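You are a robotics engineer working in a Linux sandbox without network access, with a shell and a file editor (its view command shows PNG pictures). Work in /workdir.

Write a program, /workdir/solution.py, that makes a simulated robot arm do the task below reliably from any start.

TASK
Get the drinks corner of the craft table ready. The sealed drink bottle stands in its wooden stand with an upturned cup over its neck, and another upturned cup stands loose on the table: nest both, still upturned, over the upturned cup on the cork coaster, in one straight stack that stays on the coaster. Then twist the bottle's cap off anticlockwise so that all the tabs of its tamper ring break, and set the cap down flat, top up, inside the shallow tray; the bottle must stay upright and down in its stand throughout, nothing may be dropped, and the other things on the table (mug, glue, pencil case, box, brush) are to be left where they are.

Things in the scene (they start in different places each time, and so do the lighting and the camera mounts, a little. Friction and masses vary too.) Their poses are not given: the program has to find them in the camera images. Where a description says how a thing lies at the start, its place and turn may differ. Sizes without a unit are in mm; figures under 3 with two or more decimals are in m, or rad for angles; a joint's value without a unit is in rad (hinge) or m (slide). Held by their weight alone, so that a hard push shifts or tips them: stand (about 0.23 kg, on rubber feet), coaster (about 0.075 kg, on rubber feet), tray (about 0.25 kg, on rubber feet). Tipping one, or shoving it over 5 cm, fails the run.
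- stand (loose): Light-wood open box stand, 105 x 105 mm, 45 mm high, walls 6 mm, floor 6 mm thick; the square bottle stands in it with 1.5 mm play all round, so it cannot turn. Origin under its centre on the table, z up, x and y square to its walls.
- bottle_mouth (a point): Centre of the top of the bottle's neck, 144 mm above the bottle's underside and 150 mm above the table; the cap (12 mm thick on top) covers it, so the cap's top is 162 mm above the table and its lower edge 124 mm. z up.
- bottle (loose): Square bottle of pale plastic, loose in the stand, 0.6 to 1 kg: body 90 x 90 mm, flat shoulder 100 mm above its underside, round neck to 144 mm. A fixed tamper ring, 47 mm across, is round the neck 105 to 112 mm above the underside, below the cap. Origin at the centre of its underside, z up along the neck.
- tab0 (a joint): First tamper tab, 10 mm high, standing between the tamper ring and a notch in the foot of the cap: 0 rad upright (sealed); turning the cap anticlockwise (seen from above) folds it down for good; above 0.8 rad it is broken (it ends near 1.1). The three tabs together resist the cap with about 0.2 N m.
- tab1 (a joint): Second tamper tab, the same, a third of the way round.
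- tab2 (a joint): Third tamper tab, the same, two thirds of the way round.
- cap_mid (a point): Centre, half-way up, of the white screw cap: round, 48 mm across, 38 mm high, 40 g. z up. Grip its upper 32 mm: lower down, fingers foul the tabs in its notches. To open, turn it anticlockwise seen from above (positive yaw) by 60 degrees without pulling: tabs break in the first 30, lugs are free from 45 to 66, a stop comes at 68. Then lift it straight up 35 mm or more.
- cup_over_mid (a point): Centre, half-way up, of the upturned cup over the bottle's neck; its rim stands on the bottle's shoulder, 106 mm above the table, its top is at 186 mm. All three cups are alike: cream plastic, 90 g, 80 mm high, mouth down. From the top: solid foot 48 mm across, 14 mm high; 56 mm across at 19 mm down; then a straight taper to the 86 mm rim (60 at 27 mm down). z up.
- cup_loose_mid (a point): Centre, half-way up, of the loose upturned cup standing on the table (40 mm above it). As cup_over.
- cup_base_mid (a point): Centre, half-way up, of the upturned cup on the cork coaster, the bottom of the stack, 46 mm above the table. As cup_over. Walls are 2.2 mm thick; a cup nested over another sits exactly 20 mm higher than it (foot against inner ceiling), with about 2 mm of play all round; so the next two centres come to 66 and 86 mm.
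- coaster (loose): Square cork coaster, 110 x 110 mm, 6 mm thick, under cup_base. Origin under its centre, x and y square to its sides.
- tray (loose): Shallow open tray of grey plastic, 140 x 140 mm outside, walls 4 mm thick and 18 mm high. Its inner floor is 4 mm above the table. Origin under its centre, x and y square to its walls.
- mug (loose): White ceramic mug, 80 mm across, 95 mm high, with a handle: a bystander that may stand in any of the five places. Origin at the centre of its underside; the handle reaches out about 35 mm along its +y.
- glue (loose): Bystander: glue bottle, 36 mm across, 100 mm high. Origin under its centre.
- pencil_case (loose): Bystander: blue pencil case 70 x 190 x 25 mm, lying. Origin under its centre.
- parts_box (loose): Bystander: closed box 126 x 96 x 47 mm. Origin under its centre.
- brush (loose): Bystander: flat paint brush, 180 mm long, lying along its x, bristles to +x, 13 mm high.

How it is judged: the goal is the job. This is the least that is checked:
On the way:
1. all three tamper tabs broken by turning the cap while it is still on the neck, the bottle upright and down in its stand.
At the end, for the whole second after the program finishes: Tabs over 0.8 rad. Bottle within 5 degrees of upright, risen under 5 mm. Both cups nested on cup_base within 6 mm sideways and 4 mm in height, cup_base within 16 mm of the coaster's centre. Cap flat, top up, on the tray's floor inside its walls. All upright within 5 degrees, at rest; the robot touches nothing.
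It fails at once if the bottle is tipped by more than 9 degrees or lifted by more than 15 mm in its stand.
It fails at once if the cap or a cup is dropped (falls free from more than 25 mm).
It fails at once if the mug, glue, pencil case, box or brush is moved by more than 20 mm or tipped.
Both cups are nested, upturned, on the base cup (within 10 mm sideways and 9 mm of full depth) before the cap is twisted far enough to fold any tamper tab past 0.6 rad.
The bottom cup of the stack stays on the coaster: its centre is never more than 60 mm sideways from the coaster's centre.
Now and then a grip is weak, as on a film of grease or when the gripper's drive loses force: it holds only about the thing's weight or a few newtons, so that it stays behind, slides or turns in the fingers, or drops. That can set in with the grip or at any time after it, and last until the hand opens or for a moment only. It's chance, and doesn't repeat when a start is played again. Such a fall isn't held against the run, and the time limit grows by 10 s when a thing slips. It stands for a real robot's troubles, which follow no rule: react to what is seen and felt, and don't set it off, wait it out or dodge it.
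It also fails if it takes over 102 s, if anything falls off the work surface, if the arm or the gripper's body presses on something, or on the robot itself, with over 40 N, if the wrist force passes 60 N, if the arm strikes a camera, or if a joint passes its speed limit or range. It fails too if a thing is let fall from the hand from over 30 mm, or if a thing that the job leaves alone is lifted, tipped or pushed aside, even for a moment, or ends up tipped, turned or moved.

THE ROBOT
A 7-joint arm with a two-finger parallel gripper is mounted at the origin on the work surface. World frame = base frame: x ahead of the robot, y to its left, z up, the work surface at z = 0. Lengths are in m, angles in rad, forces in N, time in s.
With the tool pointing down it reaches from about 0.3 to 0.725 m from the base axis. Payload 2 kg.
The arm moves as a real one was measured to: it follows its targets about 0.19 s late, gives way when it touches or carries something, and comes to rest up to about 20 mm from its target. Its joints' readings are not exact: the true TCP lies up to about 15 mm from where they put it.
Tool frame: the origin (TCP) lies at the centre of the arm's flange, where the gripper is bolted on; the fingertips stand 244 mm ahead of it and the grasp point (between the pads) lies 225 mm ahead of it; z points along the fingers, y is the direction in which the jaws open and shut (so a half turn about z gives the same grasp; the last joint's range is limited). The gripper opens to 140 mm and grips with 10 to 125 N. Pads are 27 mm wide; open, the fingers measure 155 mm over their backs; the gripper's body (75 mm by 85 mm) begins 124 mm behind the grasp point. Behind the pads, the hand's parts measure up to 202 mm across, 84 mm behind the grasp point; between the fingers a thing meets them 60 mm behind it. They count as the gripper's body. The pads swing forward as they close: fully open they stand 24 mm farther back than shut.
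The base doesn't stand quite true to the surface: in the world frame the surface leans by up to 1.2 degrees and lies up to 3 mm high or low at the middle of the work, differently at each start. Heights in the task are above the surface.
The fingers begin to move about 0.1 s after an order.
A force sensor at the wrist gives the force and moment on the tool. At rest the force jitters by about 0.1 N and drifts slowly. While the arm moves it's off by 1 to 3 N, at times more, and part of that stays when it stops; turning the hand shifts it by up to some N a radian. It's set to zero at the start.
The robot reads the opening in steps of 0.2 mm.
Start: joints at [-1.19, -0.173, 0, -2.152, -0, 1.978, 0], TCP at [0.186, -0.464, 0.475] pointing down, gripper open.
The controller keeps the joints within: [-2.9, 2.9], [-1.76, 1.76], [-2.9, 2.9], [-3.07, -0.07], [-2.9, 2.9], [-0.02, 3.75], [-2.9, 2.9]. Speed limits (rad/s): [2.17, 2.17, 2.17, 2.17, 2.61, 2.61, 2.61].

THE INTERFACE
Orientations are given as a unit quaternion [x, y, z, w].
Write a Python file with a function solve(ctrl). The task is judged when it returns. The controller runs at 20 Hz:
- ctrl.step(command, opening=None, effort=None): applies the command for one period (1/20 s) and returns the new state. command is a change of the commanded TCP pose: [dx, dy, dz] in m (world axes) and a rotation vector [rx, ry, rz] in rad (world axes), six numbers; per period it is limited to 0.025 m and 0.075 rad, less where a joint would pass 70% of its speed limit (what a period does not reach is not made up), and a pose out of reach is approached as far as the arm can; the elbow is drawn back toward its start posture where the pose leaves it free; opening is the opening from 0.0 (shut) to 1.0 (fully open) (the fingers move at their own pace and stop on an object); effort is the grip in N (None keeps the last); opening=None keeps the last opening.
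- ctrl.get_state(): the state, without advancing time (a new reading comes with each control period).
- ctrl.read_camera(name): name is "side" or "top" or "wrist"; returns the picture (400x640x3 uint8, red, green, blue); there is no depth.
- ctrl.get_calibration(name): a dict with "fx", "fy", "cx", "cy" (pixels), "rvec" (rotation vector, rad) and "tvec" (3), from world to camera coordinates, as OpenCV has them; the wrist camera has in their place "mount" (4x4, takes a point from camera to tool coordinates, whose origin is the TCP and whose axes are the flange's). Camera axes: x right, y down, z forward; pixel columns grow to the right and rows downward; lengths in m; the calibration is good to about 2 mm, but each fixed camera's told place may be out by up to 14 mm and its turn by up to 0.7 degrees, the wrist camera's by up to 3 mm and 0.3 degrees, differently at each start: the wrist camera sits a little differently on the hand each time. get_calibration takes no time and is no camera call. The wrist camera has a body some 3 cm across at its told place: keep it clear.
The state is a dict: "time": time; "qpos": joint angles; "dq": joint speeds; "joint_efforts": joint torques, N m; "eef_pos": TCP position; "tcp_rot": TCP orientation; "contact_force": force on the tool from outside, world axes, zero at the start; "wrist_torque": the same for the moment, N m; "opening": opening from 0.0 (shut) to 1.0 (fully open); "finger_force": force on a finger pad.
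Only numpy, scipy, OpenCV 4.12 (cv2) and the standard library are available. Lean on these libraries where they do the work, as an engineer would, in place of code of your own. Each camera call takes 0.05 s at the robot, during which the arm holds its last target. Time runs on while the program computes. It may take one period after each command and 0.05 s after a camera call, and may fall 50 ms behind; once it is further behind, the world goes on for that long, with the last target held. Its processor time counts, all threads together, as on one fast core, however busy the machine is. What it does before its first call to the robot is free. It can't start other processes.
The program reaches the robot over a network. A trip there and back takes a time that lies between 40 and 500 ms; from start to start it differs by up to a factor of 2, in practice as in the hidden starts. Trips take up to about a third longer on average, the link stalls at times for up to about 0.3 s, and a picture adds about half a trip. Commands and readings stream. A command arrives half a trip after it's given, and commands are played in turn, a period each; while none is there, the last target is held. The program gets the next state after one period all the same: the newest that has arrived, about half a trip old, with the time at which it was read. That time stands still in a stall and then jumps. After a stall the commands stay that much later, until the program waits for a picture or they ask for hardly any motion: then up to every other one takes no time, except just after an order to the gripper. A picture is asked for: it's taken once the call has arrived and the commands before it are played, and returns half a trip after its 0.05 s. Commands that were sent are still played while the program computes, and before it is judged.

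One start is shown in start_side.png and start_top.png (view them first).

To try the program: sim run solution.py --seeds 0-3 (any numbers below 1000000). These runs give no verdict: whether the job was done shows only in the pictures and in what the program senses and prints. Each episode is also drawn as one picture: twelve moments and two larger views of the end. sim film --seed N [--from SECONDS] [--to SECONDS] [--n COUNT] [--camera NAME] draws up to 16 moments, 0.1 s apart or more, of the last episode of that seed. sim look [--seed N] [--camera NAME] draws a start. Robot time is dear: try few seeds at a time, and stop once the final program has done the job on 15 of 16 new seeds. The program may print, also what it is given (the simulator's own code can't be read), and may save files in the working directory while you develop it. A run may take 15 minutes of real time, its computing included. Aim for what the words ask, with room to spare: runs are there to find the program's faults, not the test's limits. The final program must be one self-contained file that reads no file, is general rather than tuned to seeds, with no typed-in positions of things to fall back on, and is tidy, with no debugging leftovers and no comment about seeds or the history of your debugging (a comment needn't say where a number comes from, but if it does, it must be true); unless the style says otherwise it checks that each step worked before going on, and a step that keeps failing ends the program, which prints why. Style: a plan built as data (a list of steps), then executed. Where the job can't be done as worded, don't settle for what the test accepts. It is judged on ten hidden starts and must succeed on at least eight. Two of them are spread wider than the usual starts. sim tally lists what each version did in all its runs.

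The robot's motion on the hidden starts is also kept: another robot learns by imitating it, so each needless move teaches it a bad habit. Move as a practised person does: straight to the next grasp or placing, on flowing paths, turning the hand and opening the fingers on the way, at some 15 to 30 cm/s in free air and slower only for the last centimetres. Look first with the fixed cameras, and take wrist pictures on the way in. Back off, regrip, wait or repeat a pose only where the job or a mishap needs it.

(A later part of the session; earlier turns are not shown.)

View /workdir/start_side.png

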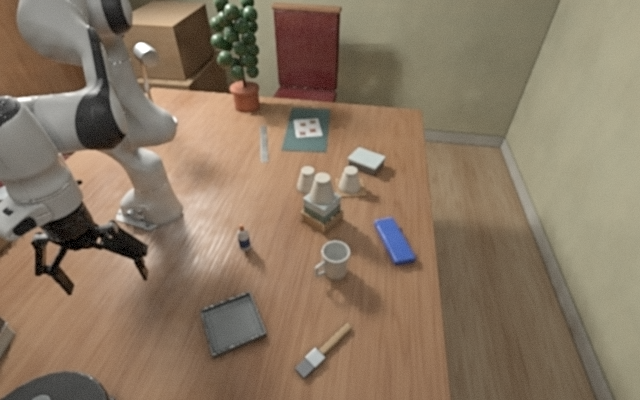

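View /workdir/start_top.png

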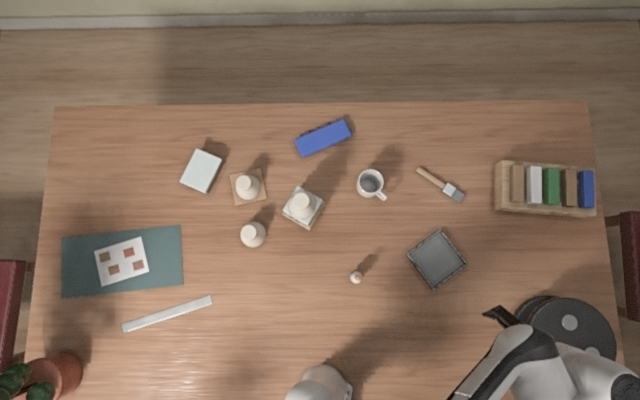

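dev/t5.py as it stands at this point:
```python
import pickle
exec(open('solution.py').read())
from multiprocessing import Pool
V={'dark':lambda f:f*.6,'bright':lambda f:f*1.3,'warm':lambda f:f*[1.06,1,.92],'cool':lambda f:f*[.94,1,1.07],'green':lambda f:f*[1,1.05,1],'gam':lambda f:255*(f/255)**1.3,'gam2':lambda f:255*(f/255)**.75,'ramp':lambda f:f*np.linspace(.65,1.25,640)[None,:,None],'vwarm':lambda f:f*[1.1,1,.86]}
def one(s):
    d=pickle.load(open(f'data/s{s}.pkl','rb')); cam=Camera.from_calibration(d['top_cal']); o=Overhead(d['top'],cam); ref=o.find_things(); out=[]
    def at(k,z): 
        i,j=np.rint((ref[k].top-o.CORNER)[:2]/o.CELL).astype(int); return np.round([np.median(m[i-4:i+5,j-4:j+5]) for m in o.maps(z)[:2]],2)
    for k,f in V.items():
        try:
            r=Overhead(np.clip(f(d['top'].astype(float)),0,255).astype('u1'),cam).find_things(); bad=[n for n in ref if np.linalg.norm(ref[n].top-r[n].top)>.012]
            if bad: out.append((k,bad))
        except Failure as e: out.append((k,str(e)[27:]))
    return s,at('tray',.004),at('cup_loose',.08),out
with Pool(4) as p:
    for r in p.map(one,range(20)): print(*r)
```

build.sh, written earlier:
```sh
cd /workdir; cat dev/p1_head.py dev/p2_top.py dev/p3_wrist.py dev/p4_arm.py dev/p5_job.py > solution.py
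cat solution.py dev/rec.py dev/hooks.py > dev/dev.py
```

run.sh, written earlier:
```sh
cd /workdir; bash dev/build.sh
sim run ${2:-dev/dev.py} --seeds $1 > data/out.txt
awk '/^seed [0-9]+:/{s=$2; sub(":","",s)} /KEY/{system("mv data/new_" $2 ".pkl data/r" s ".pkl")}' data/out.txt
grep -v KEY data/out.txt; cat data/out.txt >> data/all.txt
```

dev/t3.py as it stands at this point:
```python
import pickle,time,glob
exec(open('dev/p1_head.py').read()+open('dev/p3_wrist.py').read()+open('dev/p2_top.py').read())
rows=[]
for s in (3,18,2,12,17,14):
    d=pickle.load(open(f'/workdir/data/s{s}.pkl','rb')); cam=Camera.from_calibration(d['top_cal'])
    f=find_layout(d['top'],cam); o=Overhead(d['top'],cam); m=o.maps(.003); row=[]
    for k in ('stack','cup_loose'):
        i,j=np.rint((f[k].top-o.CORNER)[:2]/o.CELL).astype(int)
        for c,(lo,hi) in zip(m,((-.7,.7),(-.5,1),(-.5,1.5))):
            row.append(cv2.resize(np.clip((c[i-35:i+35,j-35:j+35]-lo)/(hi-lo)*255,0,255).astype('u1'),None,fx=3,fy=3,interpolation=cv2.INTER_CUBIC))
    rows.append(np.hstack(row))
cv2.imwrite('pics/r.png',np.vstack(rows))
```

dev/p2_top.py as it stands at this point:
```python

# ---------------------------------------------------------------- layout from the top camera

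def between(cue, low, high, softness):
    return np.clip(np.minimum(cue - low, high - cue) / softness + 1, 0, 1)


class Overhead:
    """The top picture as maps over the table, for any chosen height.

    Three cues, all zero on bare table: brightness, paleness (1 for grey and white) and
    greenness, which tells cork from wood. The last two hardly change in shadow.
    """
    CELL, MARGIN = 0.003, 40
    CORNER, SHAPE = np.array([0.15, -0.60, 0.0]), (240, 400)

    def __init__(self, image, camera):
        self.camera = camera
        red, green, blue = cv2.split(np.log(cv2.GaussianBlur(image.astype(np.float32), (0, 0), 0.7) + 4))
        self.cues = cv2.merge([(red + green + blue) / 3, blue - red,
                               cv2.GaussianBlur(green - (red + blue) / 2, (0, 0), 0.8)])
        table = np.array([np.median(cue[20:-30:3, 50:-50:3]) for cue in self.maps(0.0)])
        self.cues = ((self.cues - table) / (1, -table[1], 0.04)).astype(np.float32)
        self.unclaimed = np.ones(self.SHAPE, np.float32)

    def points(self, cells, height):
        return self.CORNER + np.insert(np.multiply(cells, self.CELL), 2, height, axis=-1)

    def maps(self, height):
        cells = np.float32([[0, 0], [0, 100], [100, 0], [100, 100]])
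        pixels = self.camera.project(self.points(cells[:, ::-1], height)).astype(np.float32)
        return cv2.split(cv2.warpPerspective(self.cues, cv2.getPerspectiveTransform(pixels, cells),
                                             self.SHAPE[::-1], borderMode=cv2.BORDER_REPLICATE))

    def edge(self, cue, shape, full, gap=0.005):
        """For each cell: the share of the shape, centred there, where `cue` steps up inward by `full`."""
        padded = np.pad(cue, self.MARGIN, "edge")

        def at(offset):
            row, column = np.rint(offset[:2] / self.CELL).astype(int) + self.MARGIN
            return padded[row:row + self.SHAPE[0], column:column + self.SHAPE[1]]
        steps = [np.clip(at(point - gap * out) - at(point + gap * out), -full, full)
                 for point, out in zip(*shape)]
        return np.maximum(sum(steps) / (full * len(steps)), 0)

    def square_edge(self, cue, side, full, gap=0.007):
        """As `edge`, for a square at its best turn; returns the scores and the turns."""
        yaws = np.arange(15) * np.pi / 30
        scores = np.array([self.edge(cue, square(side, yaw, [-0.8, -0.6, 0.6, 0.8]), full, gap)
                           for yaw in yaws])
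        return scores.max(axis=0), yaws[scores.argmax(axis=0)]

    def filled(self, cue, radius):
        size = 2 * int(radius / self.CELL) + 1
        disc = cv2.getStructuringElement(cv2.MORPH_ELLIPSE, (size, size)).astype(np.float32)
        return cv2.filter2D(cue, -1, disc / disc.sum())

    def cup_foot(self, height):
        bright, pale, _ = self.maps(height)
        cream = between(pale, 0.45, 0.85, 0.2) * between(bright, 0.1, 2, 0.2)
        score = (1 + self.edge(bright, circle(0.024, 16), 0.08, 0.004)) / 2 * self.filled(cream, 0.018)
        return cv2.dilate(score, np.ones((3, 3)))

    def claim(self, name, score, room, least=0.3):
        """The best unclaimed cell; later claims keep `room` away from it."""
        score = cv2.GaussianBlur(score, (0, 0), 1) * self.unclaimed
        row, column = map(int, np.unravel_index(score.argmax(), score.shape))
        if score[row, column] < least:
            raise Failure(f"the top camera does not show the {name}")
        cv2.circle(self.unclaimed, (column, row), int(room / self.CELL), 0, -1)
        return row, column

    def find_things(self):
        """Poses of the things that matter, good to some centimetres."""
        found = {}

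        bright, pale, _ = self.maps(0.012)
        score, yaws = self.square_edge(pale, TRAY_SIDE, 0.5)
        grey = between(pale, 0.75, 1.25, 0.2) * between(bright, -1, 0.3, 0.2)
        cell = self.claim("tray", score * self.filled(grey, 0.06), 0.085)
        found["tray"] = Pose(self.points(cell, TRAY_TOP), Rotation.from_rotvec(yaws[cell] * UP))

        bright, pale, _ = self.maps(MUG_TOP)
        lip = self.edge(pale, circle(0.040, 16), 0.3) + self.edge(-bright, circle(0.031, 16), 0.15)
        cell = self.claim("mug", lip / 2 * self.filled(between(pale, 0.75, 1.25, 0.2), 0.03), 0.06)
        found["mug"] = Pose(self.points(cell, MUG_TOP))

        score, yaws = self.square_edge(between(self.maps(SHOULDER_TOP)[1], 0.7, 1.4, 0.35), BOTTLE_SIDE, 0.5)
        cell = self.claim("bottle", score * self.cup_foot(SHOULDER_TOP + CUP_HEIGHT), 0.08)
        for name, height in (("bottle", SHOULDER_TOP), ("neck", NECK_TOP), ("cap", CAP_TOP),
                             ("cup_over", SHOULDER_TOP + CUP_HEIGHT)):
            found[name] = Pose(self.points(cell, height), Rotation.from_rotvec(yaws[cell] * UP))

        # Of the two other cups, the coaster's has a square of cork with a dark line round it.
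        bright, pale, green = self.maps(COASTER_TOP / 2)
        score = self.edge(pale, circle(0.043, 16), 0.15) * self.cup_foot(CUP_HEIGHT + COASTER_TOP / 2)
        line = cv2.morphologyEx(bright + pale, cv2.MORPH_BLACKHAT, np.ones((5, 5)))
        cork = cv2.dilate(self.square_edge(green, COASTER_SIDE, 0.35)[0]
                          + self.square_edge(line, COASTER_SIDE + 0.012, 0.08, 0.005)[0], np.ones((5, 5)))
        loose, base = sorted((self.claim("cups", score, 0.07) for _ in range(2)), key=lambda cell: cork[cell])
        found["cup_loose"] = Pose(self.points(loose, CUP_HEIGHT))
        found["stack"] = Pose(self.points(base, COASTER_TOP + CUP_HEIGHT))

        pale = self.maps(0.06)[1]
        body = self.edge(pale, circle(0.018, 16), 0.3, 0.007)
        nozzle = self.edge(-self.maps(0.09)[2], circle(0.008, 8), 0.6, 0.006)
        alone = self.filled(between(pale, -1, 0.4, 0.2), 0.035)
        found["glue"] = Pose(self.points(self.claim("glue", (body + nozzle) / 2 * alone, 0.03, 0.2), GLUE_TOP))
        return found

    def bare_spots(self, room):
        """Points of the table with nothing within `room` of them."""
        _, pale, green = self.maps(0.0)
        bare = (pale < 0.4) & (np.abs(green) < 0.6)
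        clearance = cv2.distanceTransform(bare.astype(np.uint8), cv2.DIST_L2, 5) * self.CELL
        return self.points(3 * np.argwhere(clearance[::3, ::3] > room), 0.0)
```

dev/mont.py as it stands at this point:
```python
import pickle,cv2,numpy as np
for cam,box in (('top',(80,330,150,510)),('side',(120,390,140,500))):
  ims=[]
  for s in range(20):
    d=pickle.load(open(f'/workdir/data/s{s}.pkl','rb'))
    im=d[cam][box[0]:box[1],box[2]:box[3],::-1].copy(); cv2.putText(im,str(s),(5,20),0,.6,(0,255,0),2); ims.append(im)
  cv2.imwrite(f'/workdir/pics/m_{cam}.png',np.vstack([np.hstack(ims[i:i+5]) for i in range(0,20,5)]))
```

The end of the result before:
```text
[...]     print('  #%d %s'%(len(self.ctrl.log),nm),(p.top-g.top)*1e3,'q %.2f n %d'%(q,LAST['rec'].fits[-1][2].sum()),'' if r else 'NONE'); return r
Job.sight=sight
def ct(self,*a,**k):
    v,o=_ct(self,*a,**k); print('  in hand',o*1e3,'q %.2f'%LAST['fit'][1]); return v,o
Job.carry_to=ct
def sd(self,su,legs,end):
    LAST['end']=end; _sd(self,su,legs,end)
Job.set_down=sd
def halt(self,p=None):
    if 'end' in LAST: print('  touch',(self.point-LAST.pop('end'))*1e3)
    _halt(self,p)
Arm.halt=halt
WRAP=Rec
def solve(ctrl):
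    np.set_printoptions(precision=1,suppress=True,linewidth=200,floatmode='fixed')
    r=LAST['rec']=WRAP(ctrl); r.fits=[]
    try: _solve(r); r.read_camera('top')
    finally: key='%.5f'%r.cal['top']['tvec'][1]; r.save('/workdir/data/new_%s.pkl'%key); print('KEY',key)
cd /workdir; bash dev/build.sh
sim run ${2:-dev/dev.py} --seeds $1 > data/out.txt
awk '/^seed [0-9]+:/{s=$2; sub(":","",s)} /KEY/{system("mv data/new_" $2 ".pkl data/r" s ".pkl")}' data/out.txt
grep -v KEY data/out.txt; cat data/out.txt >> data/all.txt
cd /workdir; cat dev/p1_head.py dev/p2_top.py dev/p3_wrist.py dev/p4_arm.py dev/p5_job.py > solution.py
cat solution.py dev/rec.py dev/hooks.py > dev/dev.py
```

```bash
cd /workdir && python3 - <<'E'
import re
p='dev/p2_top.py'; s=open(p).read()
old='''        grey = between(pale, 0.75, 1.25, 0.2) * between(bright, -1, 0.3, 0.2)
        cell = self.claim("tray", score * self.filled(grey, 0.06), 0.085)
        found["tray"] = Pose(self.points(cell, TRAY_TOP), Rotation.from_rotvec(yaws[cell] * UP))
'''
new='''        grey = between(pale, 0.6, 1.6, 0.2) * between(bright, -1, 0.3, 0.2)
        cell = self.claim("tray", score * self.filled(grey, 0.06), 0.085)
        found["tray"] = Pose(self.points(cell, TRAY_TOP), Rotation.from_rotvec(yaws[cell] * UP))
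        self.cues[..., 1] *= TRAY_PALENESS / self.filled(pale, 0.05)[cell]  # white balance
'''
assert old in s
s=s.replace(old,new).replace('''def between(cue''','''TRAY_PALENESS = 0.95


def between(cue''')
open(p,'w').write(s)
E
bash dev/build.sh; OMP_NUM_THREADS=1 python3 dev/t5.py
```

```text
0 [0.09 0.95] [0.46 0.74] []
1 [0.07 0.95] [0.49 0.73] []
2 [0.14 0.95] [0.59 0.78] []
3 [0.24 0.95] [0.47 0.72] [('bright', ['bottle', 'neck', 'cap', 'cup_over'])]
4 [0.03 0.95] [0.47 0.72] []
5 [0.09 0.95] [0.45 0.74] []
6 [0.07 0.95] [0.43 0.75] []
7 [-0.12  0.95] [0.58 0.72] []
8 [0.1  0.95] [0.55 0.7 ] []
9 [0.2  0.95] [0.46 0.77] []
10 [0.05 0.95] [0.52 0.78] []
11 [0.11 0.95] [0.36 0.72] []
12 [0.19 0.95] [0.54 0.75] []
13 [0.01 0.95] [0.56 0.77] []
14 [0.17 0.95] [0.45 0.69] []
15 [0.15 0.95] [0.44 0.77] []
16 [0.02 0.95] [0.49 0.76] []
17 [0.13 0.95] [0.48 0.73] []
18 [0.11 0.95] [0.49 0.73] []
19 [-0.14  0.95] [0.51 0.75] []
```

```bash
cd /workdir && cat > dev/t6.py <<'E'
import pickle
exec(open('solution.py').read())
ims=[]
for s in range(20):
    d=pickle.load(open(f'data/s{s}.pkl','rb')); cam=Camera.from_calibration(d['top_cal']); o=Overhead(d['top'],cam); ref=o.find_things()
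    out=[]
    for k in ('cup_over','cup_loose','stack'):
        u,v=cam.project(ref[k].top).astype(int); out.append(np.median(d['top'][v-3:v+4,u-3:u+4].reshape(-1,3),axis=0))
    print(s,*out, np.median(d['top'][100:300,200:440].reshape(-1,3),axis=0))
d=pickle.load(open(f'data/s3.pkl','rb')); cam=Camera.from_calibration(d['top_cal'])
im=np.clip(d['top']*1.3,0,255).astype('u1'); r=Overhead(im,cam).find_things()
im=im.copy()
for k in r:
    u,v=cam.project(r[k].top).astype(int); cv2.circle(im,(int(u),int(v)),2,(255,0,0),-1)
cv2.imwrite('pics/a.png',cv2.resize(np.hstack([d['top'],im])[...,::-1],None,fx=1.5,fy=1.5))
E
python3 dev/t6.py
```

View /workdir/pics/a.png

```text
0 [197. 190. 177.] [208. 200. 186.] [221. 214. 200.] [154. 120.  98.]
1 [210. 204. 189.] [209. 202. 187.] [221. 213. 197.] [158. 124. 103.]
2 [181. 175. 163.] [195. 188. 176.] [167. 161. 150.] [130. 102.  82.]
3 [217. 211. 197.] [193. 187. 174.] [200. 194. 180.] [141. 113.  95.]
4 [189. 182. 169.] [194. 186. 173.] [177. 170. 158.] [144. 113.  94.]
5 [194. 189. 176.] [171. 167. 155.] [179. 175. 163.] [128. 104.  86.]
6 [207. 199. 186.] [191. 184. 170.] [186. 179. 166.] [144. 115.  93.]
7 [207. 200. 188.] [224. 216. 204.] [206. 198. 186.] [144. 115.  98.]
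8 [197. 191. 177.] [194. 188. 175.] [186. 180. 167.] [129. 103.  86.]
9 [201. 193. 178.] [189. 182. 167.] [193. 185. 171.] [144. 115.  94.]
10 [180. 173. 161.] [190. 182. 170.] [165. 158. 146.] [133. 104.  87.]
11 [204. 196. 182.] [182. 175. 162.] [210. 203. 188.] [152. 120.  97.]
12 [208. 202. 189.] [205. 198. 185.] [189. 182. 169.] [149. 118.  97.]
13 [195. 189. 177.] [197. 191. 179.] [185. 179. 167.] [136. 108.  92.]
14 [201. 194. 182.] [169. 163. 151.] [193. 186. 174.] [127. 102.  85.]
15 [209. 201. 187.] [198. 191. 177.] [210. 201. 187.] [154. 123. 103.]
16 [196. 190. 178.] [202. 196. 183.] [203. 196. 183.] [156. 121.  99.]
17 [207. 200. 187.] [196. 189. 177.] [215. 208. 195.] [140. 114.  97.]
18 [183. 178. 165.] [191. 185. 172.] [200. 195. 181.] [140. 112.  92.]
19 [185. 178. 166.] [186. 178. 166.] [173. 166. 155.] [132. 102.  84.]
```

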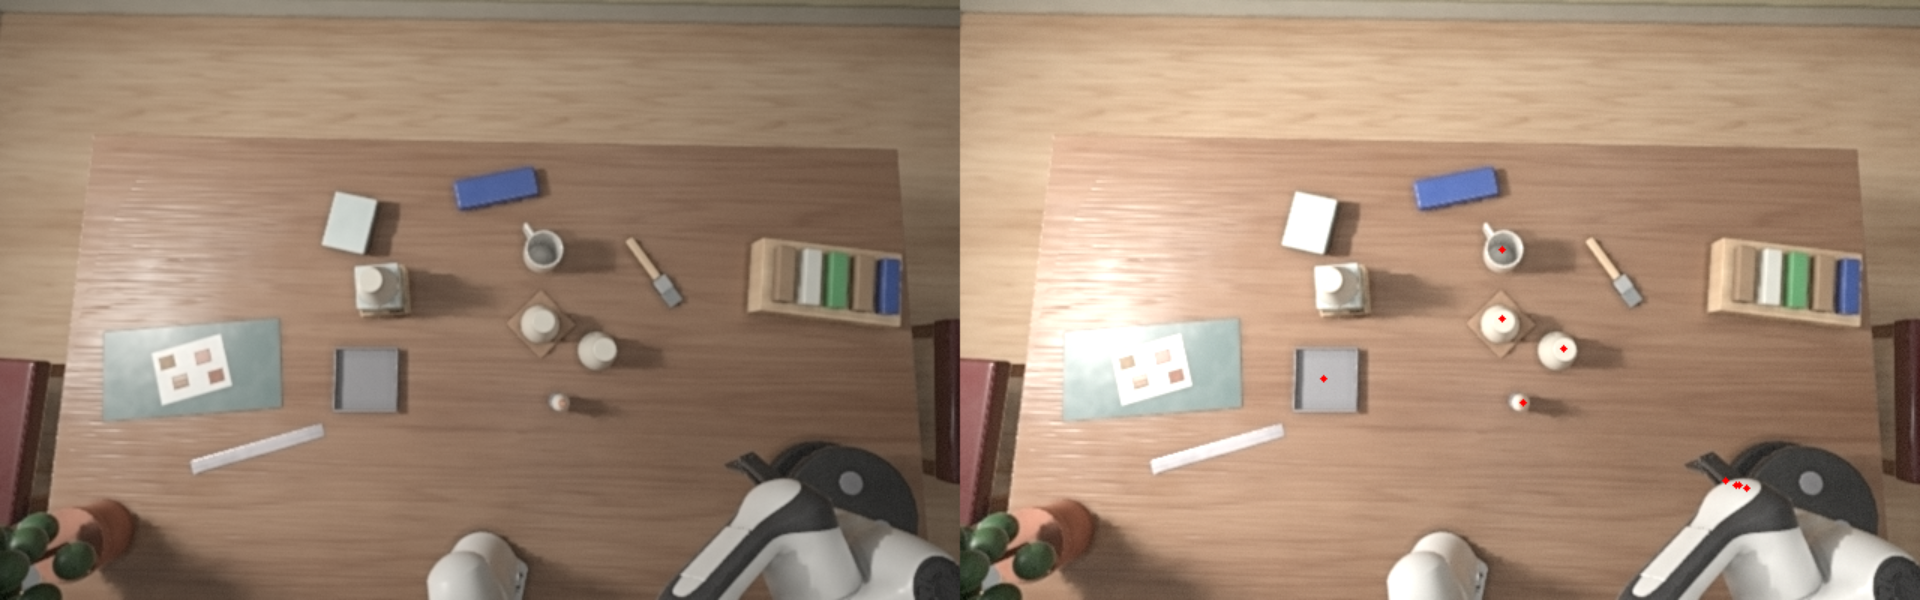

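```bash
cd /workdir && bash dev/run.sh 20-25
```

```text
seed 20: ran (31.25 s, 0.18 s of it while the program computed)
  peaks (forces smoothed over 0.04 s; joint_speed as a share of its limit): {'wrist_N': 8.76, 'joint_speed': 0.36}
  printed:
      #50 cup [-0.5  0.7  9.7] q 0.99 n 117 
      in hand [-2.2  3.1  7.5] q 0.89
      #111 outlin [ 1.2 10.6 -1.5] q 0.99 n 84 
      touch [0.5 1.2 0.8]
      #145 outlin [1.3 0.6 2.4] q 0.91 n 86 
      #200 cup [ 6.3 -4.2 -0.3] q 0.73 n 113 
      in hand [-1.2  0.9  7.7] q 0.89
      #285 outlin [ 0.8 -0.8  0.8] q 0.96 n 43 
      touch [-0.6  0.3  0.5]
      #316 outlin [ 0.3  0.3 -1.0] q 0.91 n 94 
      #368 capped [ 2.9  2.0 -2.9] q 0.92 n 129 
      in hand [-0.9  1.2 21.4] q 0.81
      #486 tray_o [ 4.7  1.2 -3.5] q 0.97 n 74 
      touch [-2.0 -2.8  4.9]
      #510 cap [-0.3 -2.5  1.2] q 0.75 n 69 
    Done after 29.6 s.
seed 21: ran (33.83 s, 0.17 s of it while the program computed)
  peaks (forces smoothed over 0.04 s; joint_speed as a share of its limit): {'wrist_N': 6.67, 'joint_speed': 0.37}
  printed:
      #62 cup [-10.9 -22.5   7.2] q 0.98 n 106 
      in hand [-1.6  3.3  9.5] q 0.92
      #132 outlin [ 1.3  8.9 -0.7] q 0.94 n 81 
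      touch [0.0 2.8 4.1]
      #164 outlin [1.0 1.3 3.1] q 0.91 n 89 
      #228 cup [ 5.9 -1.6 -1.3] q 0.78 n 112 
      in hand [-2.1  1.3 11.1] q 0.94
      #321 outlin [0.7 0.2 0.8] q 0.95 n 38 
      touch [-0.4 -0.4  1.3]
      #353 outlin [ 0.5 -0.5  1.5] q 0.85 n 88 
      #412 capped [ 1.0  0.7 -0.7] q 0.96 n 130 
      in hand [-1.7  0.1 22.0] q 0.97
      #530 tray_o [ 2.8  3.8 -3.2] q 0.97 n 71 
      touch [-1.6 -0.6  3.1]
      #557 cap [-0.1 -0.9  1.5] q 0.84 n 69 
    Done after 32.2 s.
seed 22: ran (32.78 s, 0.23 s of it while the program computed)
  peaks (forces smoothed over 0.04 s; joint_speed as a share of its limit): {'wrist_N': 6.14, 'joint_speed': 0.36}
  printed:
      #73 cup [11.8 -8.4  4.9] q 0.96 n 113 
      in hand [-4.6  2.7  7.4] q 0.85
      #161 outlin [-2.1  2.5 -0.1] q 0.96 n 79 
      touch [ 0.7  1.5 -0.3]
      #197 outlin [1.0 1.1 2.8] q 0.90 n 89 
      #233 cup [ 1.9  4.6 -0.3] q 0.85 n 114 
      in hand [0.1 0.1 6.1] q 0.90
      #305 outlin [-0.1 -0.8 -1.0] q 1.00 n 41 
      touch [-0.7  0.2 -2.3]
      #341 outlin [-0.0 -0.2  1.6] q 0.93 n 91 
      #377 capped [-1.4  0.5  1.0] q 0.82 n 134 
      in hand [ 1.0  1.2 20.6] q 0.90
      #501 tray_o [ 0.5  5.0 -1.5] q 0.81 n 69 
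      touch [-0.7  0.5  0.0]
      #530 cap [0.5 0.7 0.6] q 0.76 n 69 
    Done after 31.1 s.
seed 23: ran (30.2 s, 0.18 s of it while the program computed)
  peaks (forces smoothed over 0.04 s; joint_speed as a share of its limit): {'wrist_N': 9.74, 'joint_speed': 0.53}
  printed:
      #39 cup [ 5.3 -2.6  8.0] q 1.00 n 115 
      in hand [-2.2  1.9  7.7] q 0.98
      #117 outlin [-3.4 -0.2 -1.3] q 0.94 n 77 
      touch [-0.2  0.7  5.0]
      #152 outlin [-0.3 -0.1  2.9] q 0.93 n 89 
      #186 cup [8.6 6.1 2.1] q 0.76 n 112 
      in hand [-3.7  1.8 10.6] q 0.84
      #257 outlin [ 0.7 -0.8  1.0] q 0.88 n 37 
      touch [ 0.5  2.3 -0.1]
      #290 outlin [ 1.0  1.8 -0.6] q 0.94 n 93 
      #325 capped [-0.1 -1.1 -0.8] q 0.95 n 128 
    21.0 s, twist the cap off: the fingers slipped on the cap.
      in hand [-3.5 -1.2 21.7] q 0.93
      #460 tray_o [ 5.0  2.9 -7.8] q 0.91 n 74 
      touch [-2.9 -1.7  4.2]
      #486 cap [ 0.2 -0.7 -1.2] q 0.80 n 69 
    Done after 28.6 s.
seed 24: ran (31.06 s, 0.18 s of it while the program computed)
  peaks (forces smoothed over 0.04 s; joint_speed as a share of its limit): {'wrist_N': 10.67, 'joint_speed': 0.44}
  printed:
      #78 cup [ 22.9 -27.5   7.9] q 0.90 n 98 
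      in hand [-3.3 -0.2 14.7] q 0.99
      #161 outlin [-10.8  -2.9   0.8] q 0.93 n 91 
      touch [-0.5 -2.6  1.8]
      #194 outlin [-0.1 -2.0  2.4] q 0.85 n 86 
      #227 cup [-1.1 -0.8 -5.0] q 0.81 n 115 
      in hand [-0.2 -0.6 13.0] q 0.95
      #298 outlin [-0.4 -4.1  0.2] q 0.90 n 73 
      touch [-0.7  1.7 -0.9]
      #330 outlin [-0.0  1.8 -0.3] q 0.79 n 92 
      #360 capped [-0.7 -0.7  1.3] q 0.88 n 130 
      in hand [ 1.3  1.6 21.6] q 0.96
      #485 tray_o [ 6.8  3.4 -6.9] q 1.00 n 74 
      touch [-1.4  1.1  5.7]
      #511 cap [0.2 0.7 2.6] q 0.88 n 68 
    Done after 29.5 s.
seed 25: ran (33.03 s, 0.2 s of it while the program computed)
  peaks (forces smoothed over 0.04 s; joint_speed as a share of its limit): {'wrist_N': 9.45, 'joint_speed': 0.35}
  printed:
      #80 cup [22.9  1.5  4.9] q 0.95 n 112 
      in hand [-1.6  2.2 12.4] q 1.00
      #167 outlin [-10.0  -8.8  -1.7] q 0.91 n 83 
      touch [-0.8  1.7  4.6]
      #201 outlin [ 1.3 -0.2 -3.1] q 0.81 n 88 
      #239 cup [-5.6 -3.6  8.2] q 0.77 n 112 
      in hand [ 0.5 -0.4  7.9] q 0.88
      #309 outlin [ 0.1 -4.8  0.1] q 0.90 n 37 
      touch [-0.4  0.9  4.7]
      #338 outlin [0.1 2.0 4.3] q 0.79 n 92 
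      #375 capped [-1.0 -3.3 -1.8] q 0.79 n 131 
      in hand [ 0.3 -0.2 22.7] q 0.90
      #515 tray_o [10.2 -5.9 -5.5] q 0.97 n 70 
      touch [-0.1  1.3  4.2]
      #542 cap [1.1 1.0 2.0] q 0.91 n 68 
    Done after 31.3 s.
seed 20 drawn, picture: /workdir/pics/film_53_20.png
seed 21 drawn, picture: /workdir/pics/film_53_21.png
seed 22 drawn, picture: /workdir/pics/film_53_22.png
seed 23 drawn, picture: /workdir/pics/film_53_23.png
seed 24 drawn, picture: /workdir/pics/film_53_24.png
seed 25 drawn, picture: /workdir/pics/film_53_25.png
6 run
```

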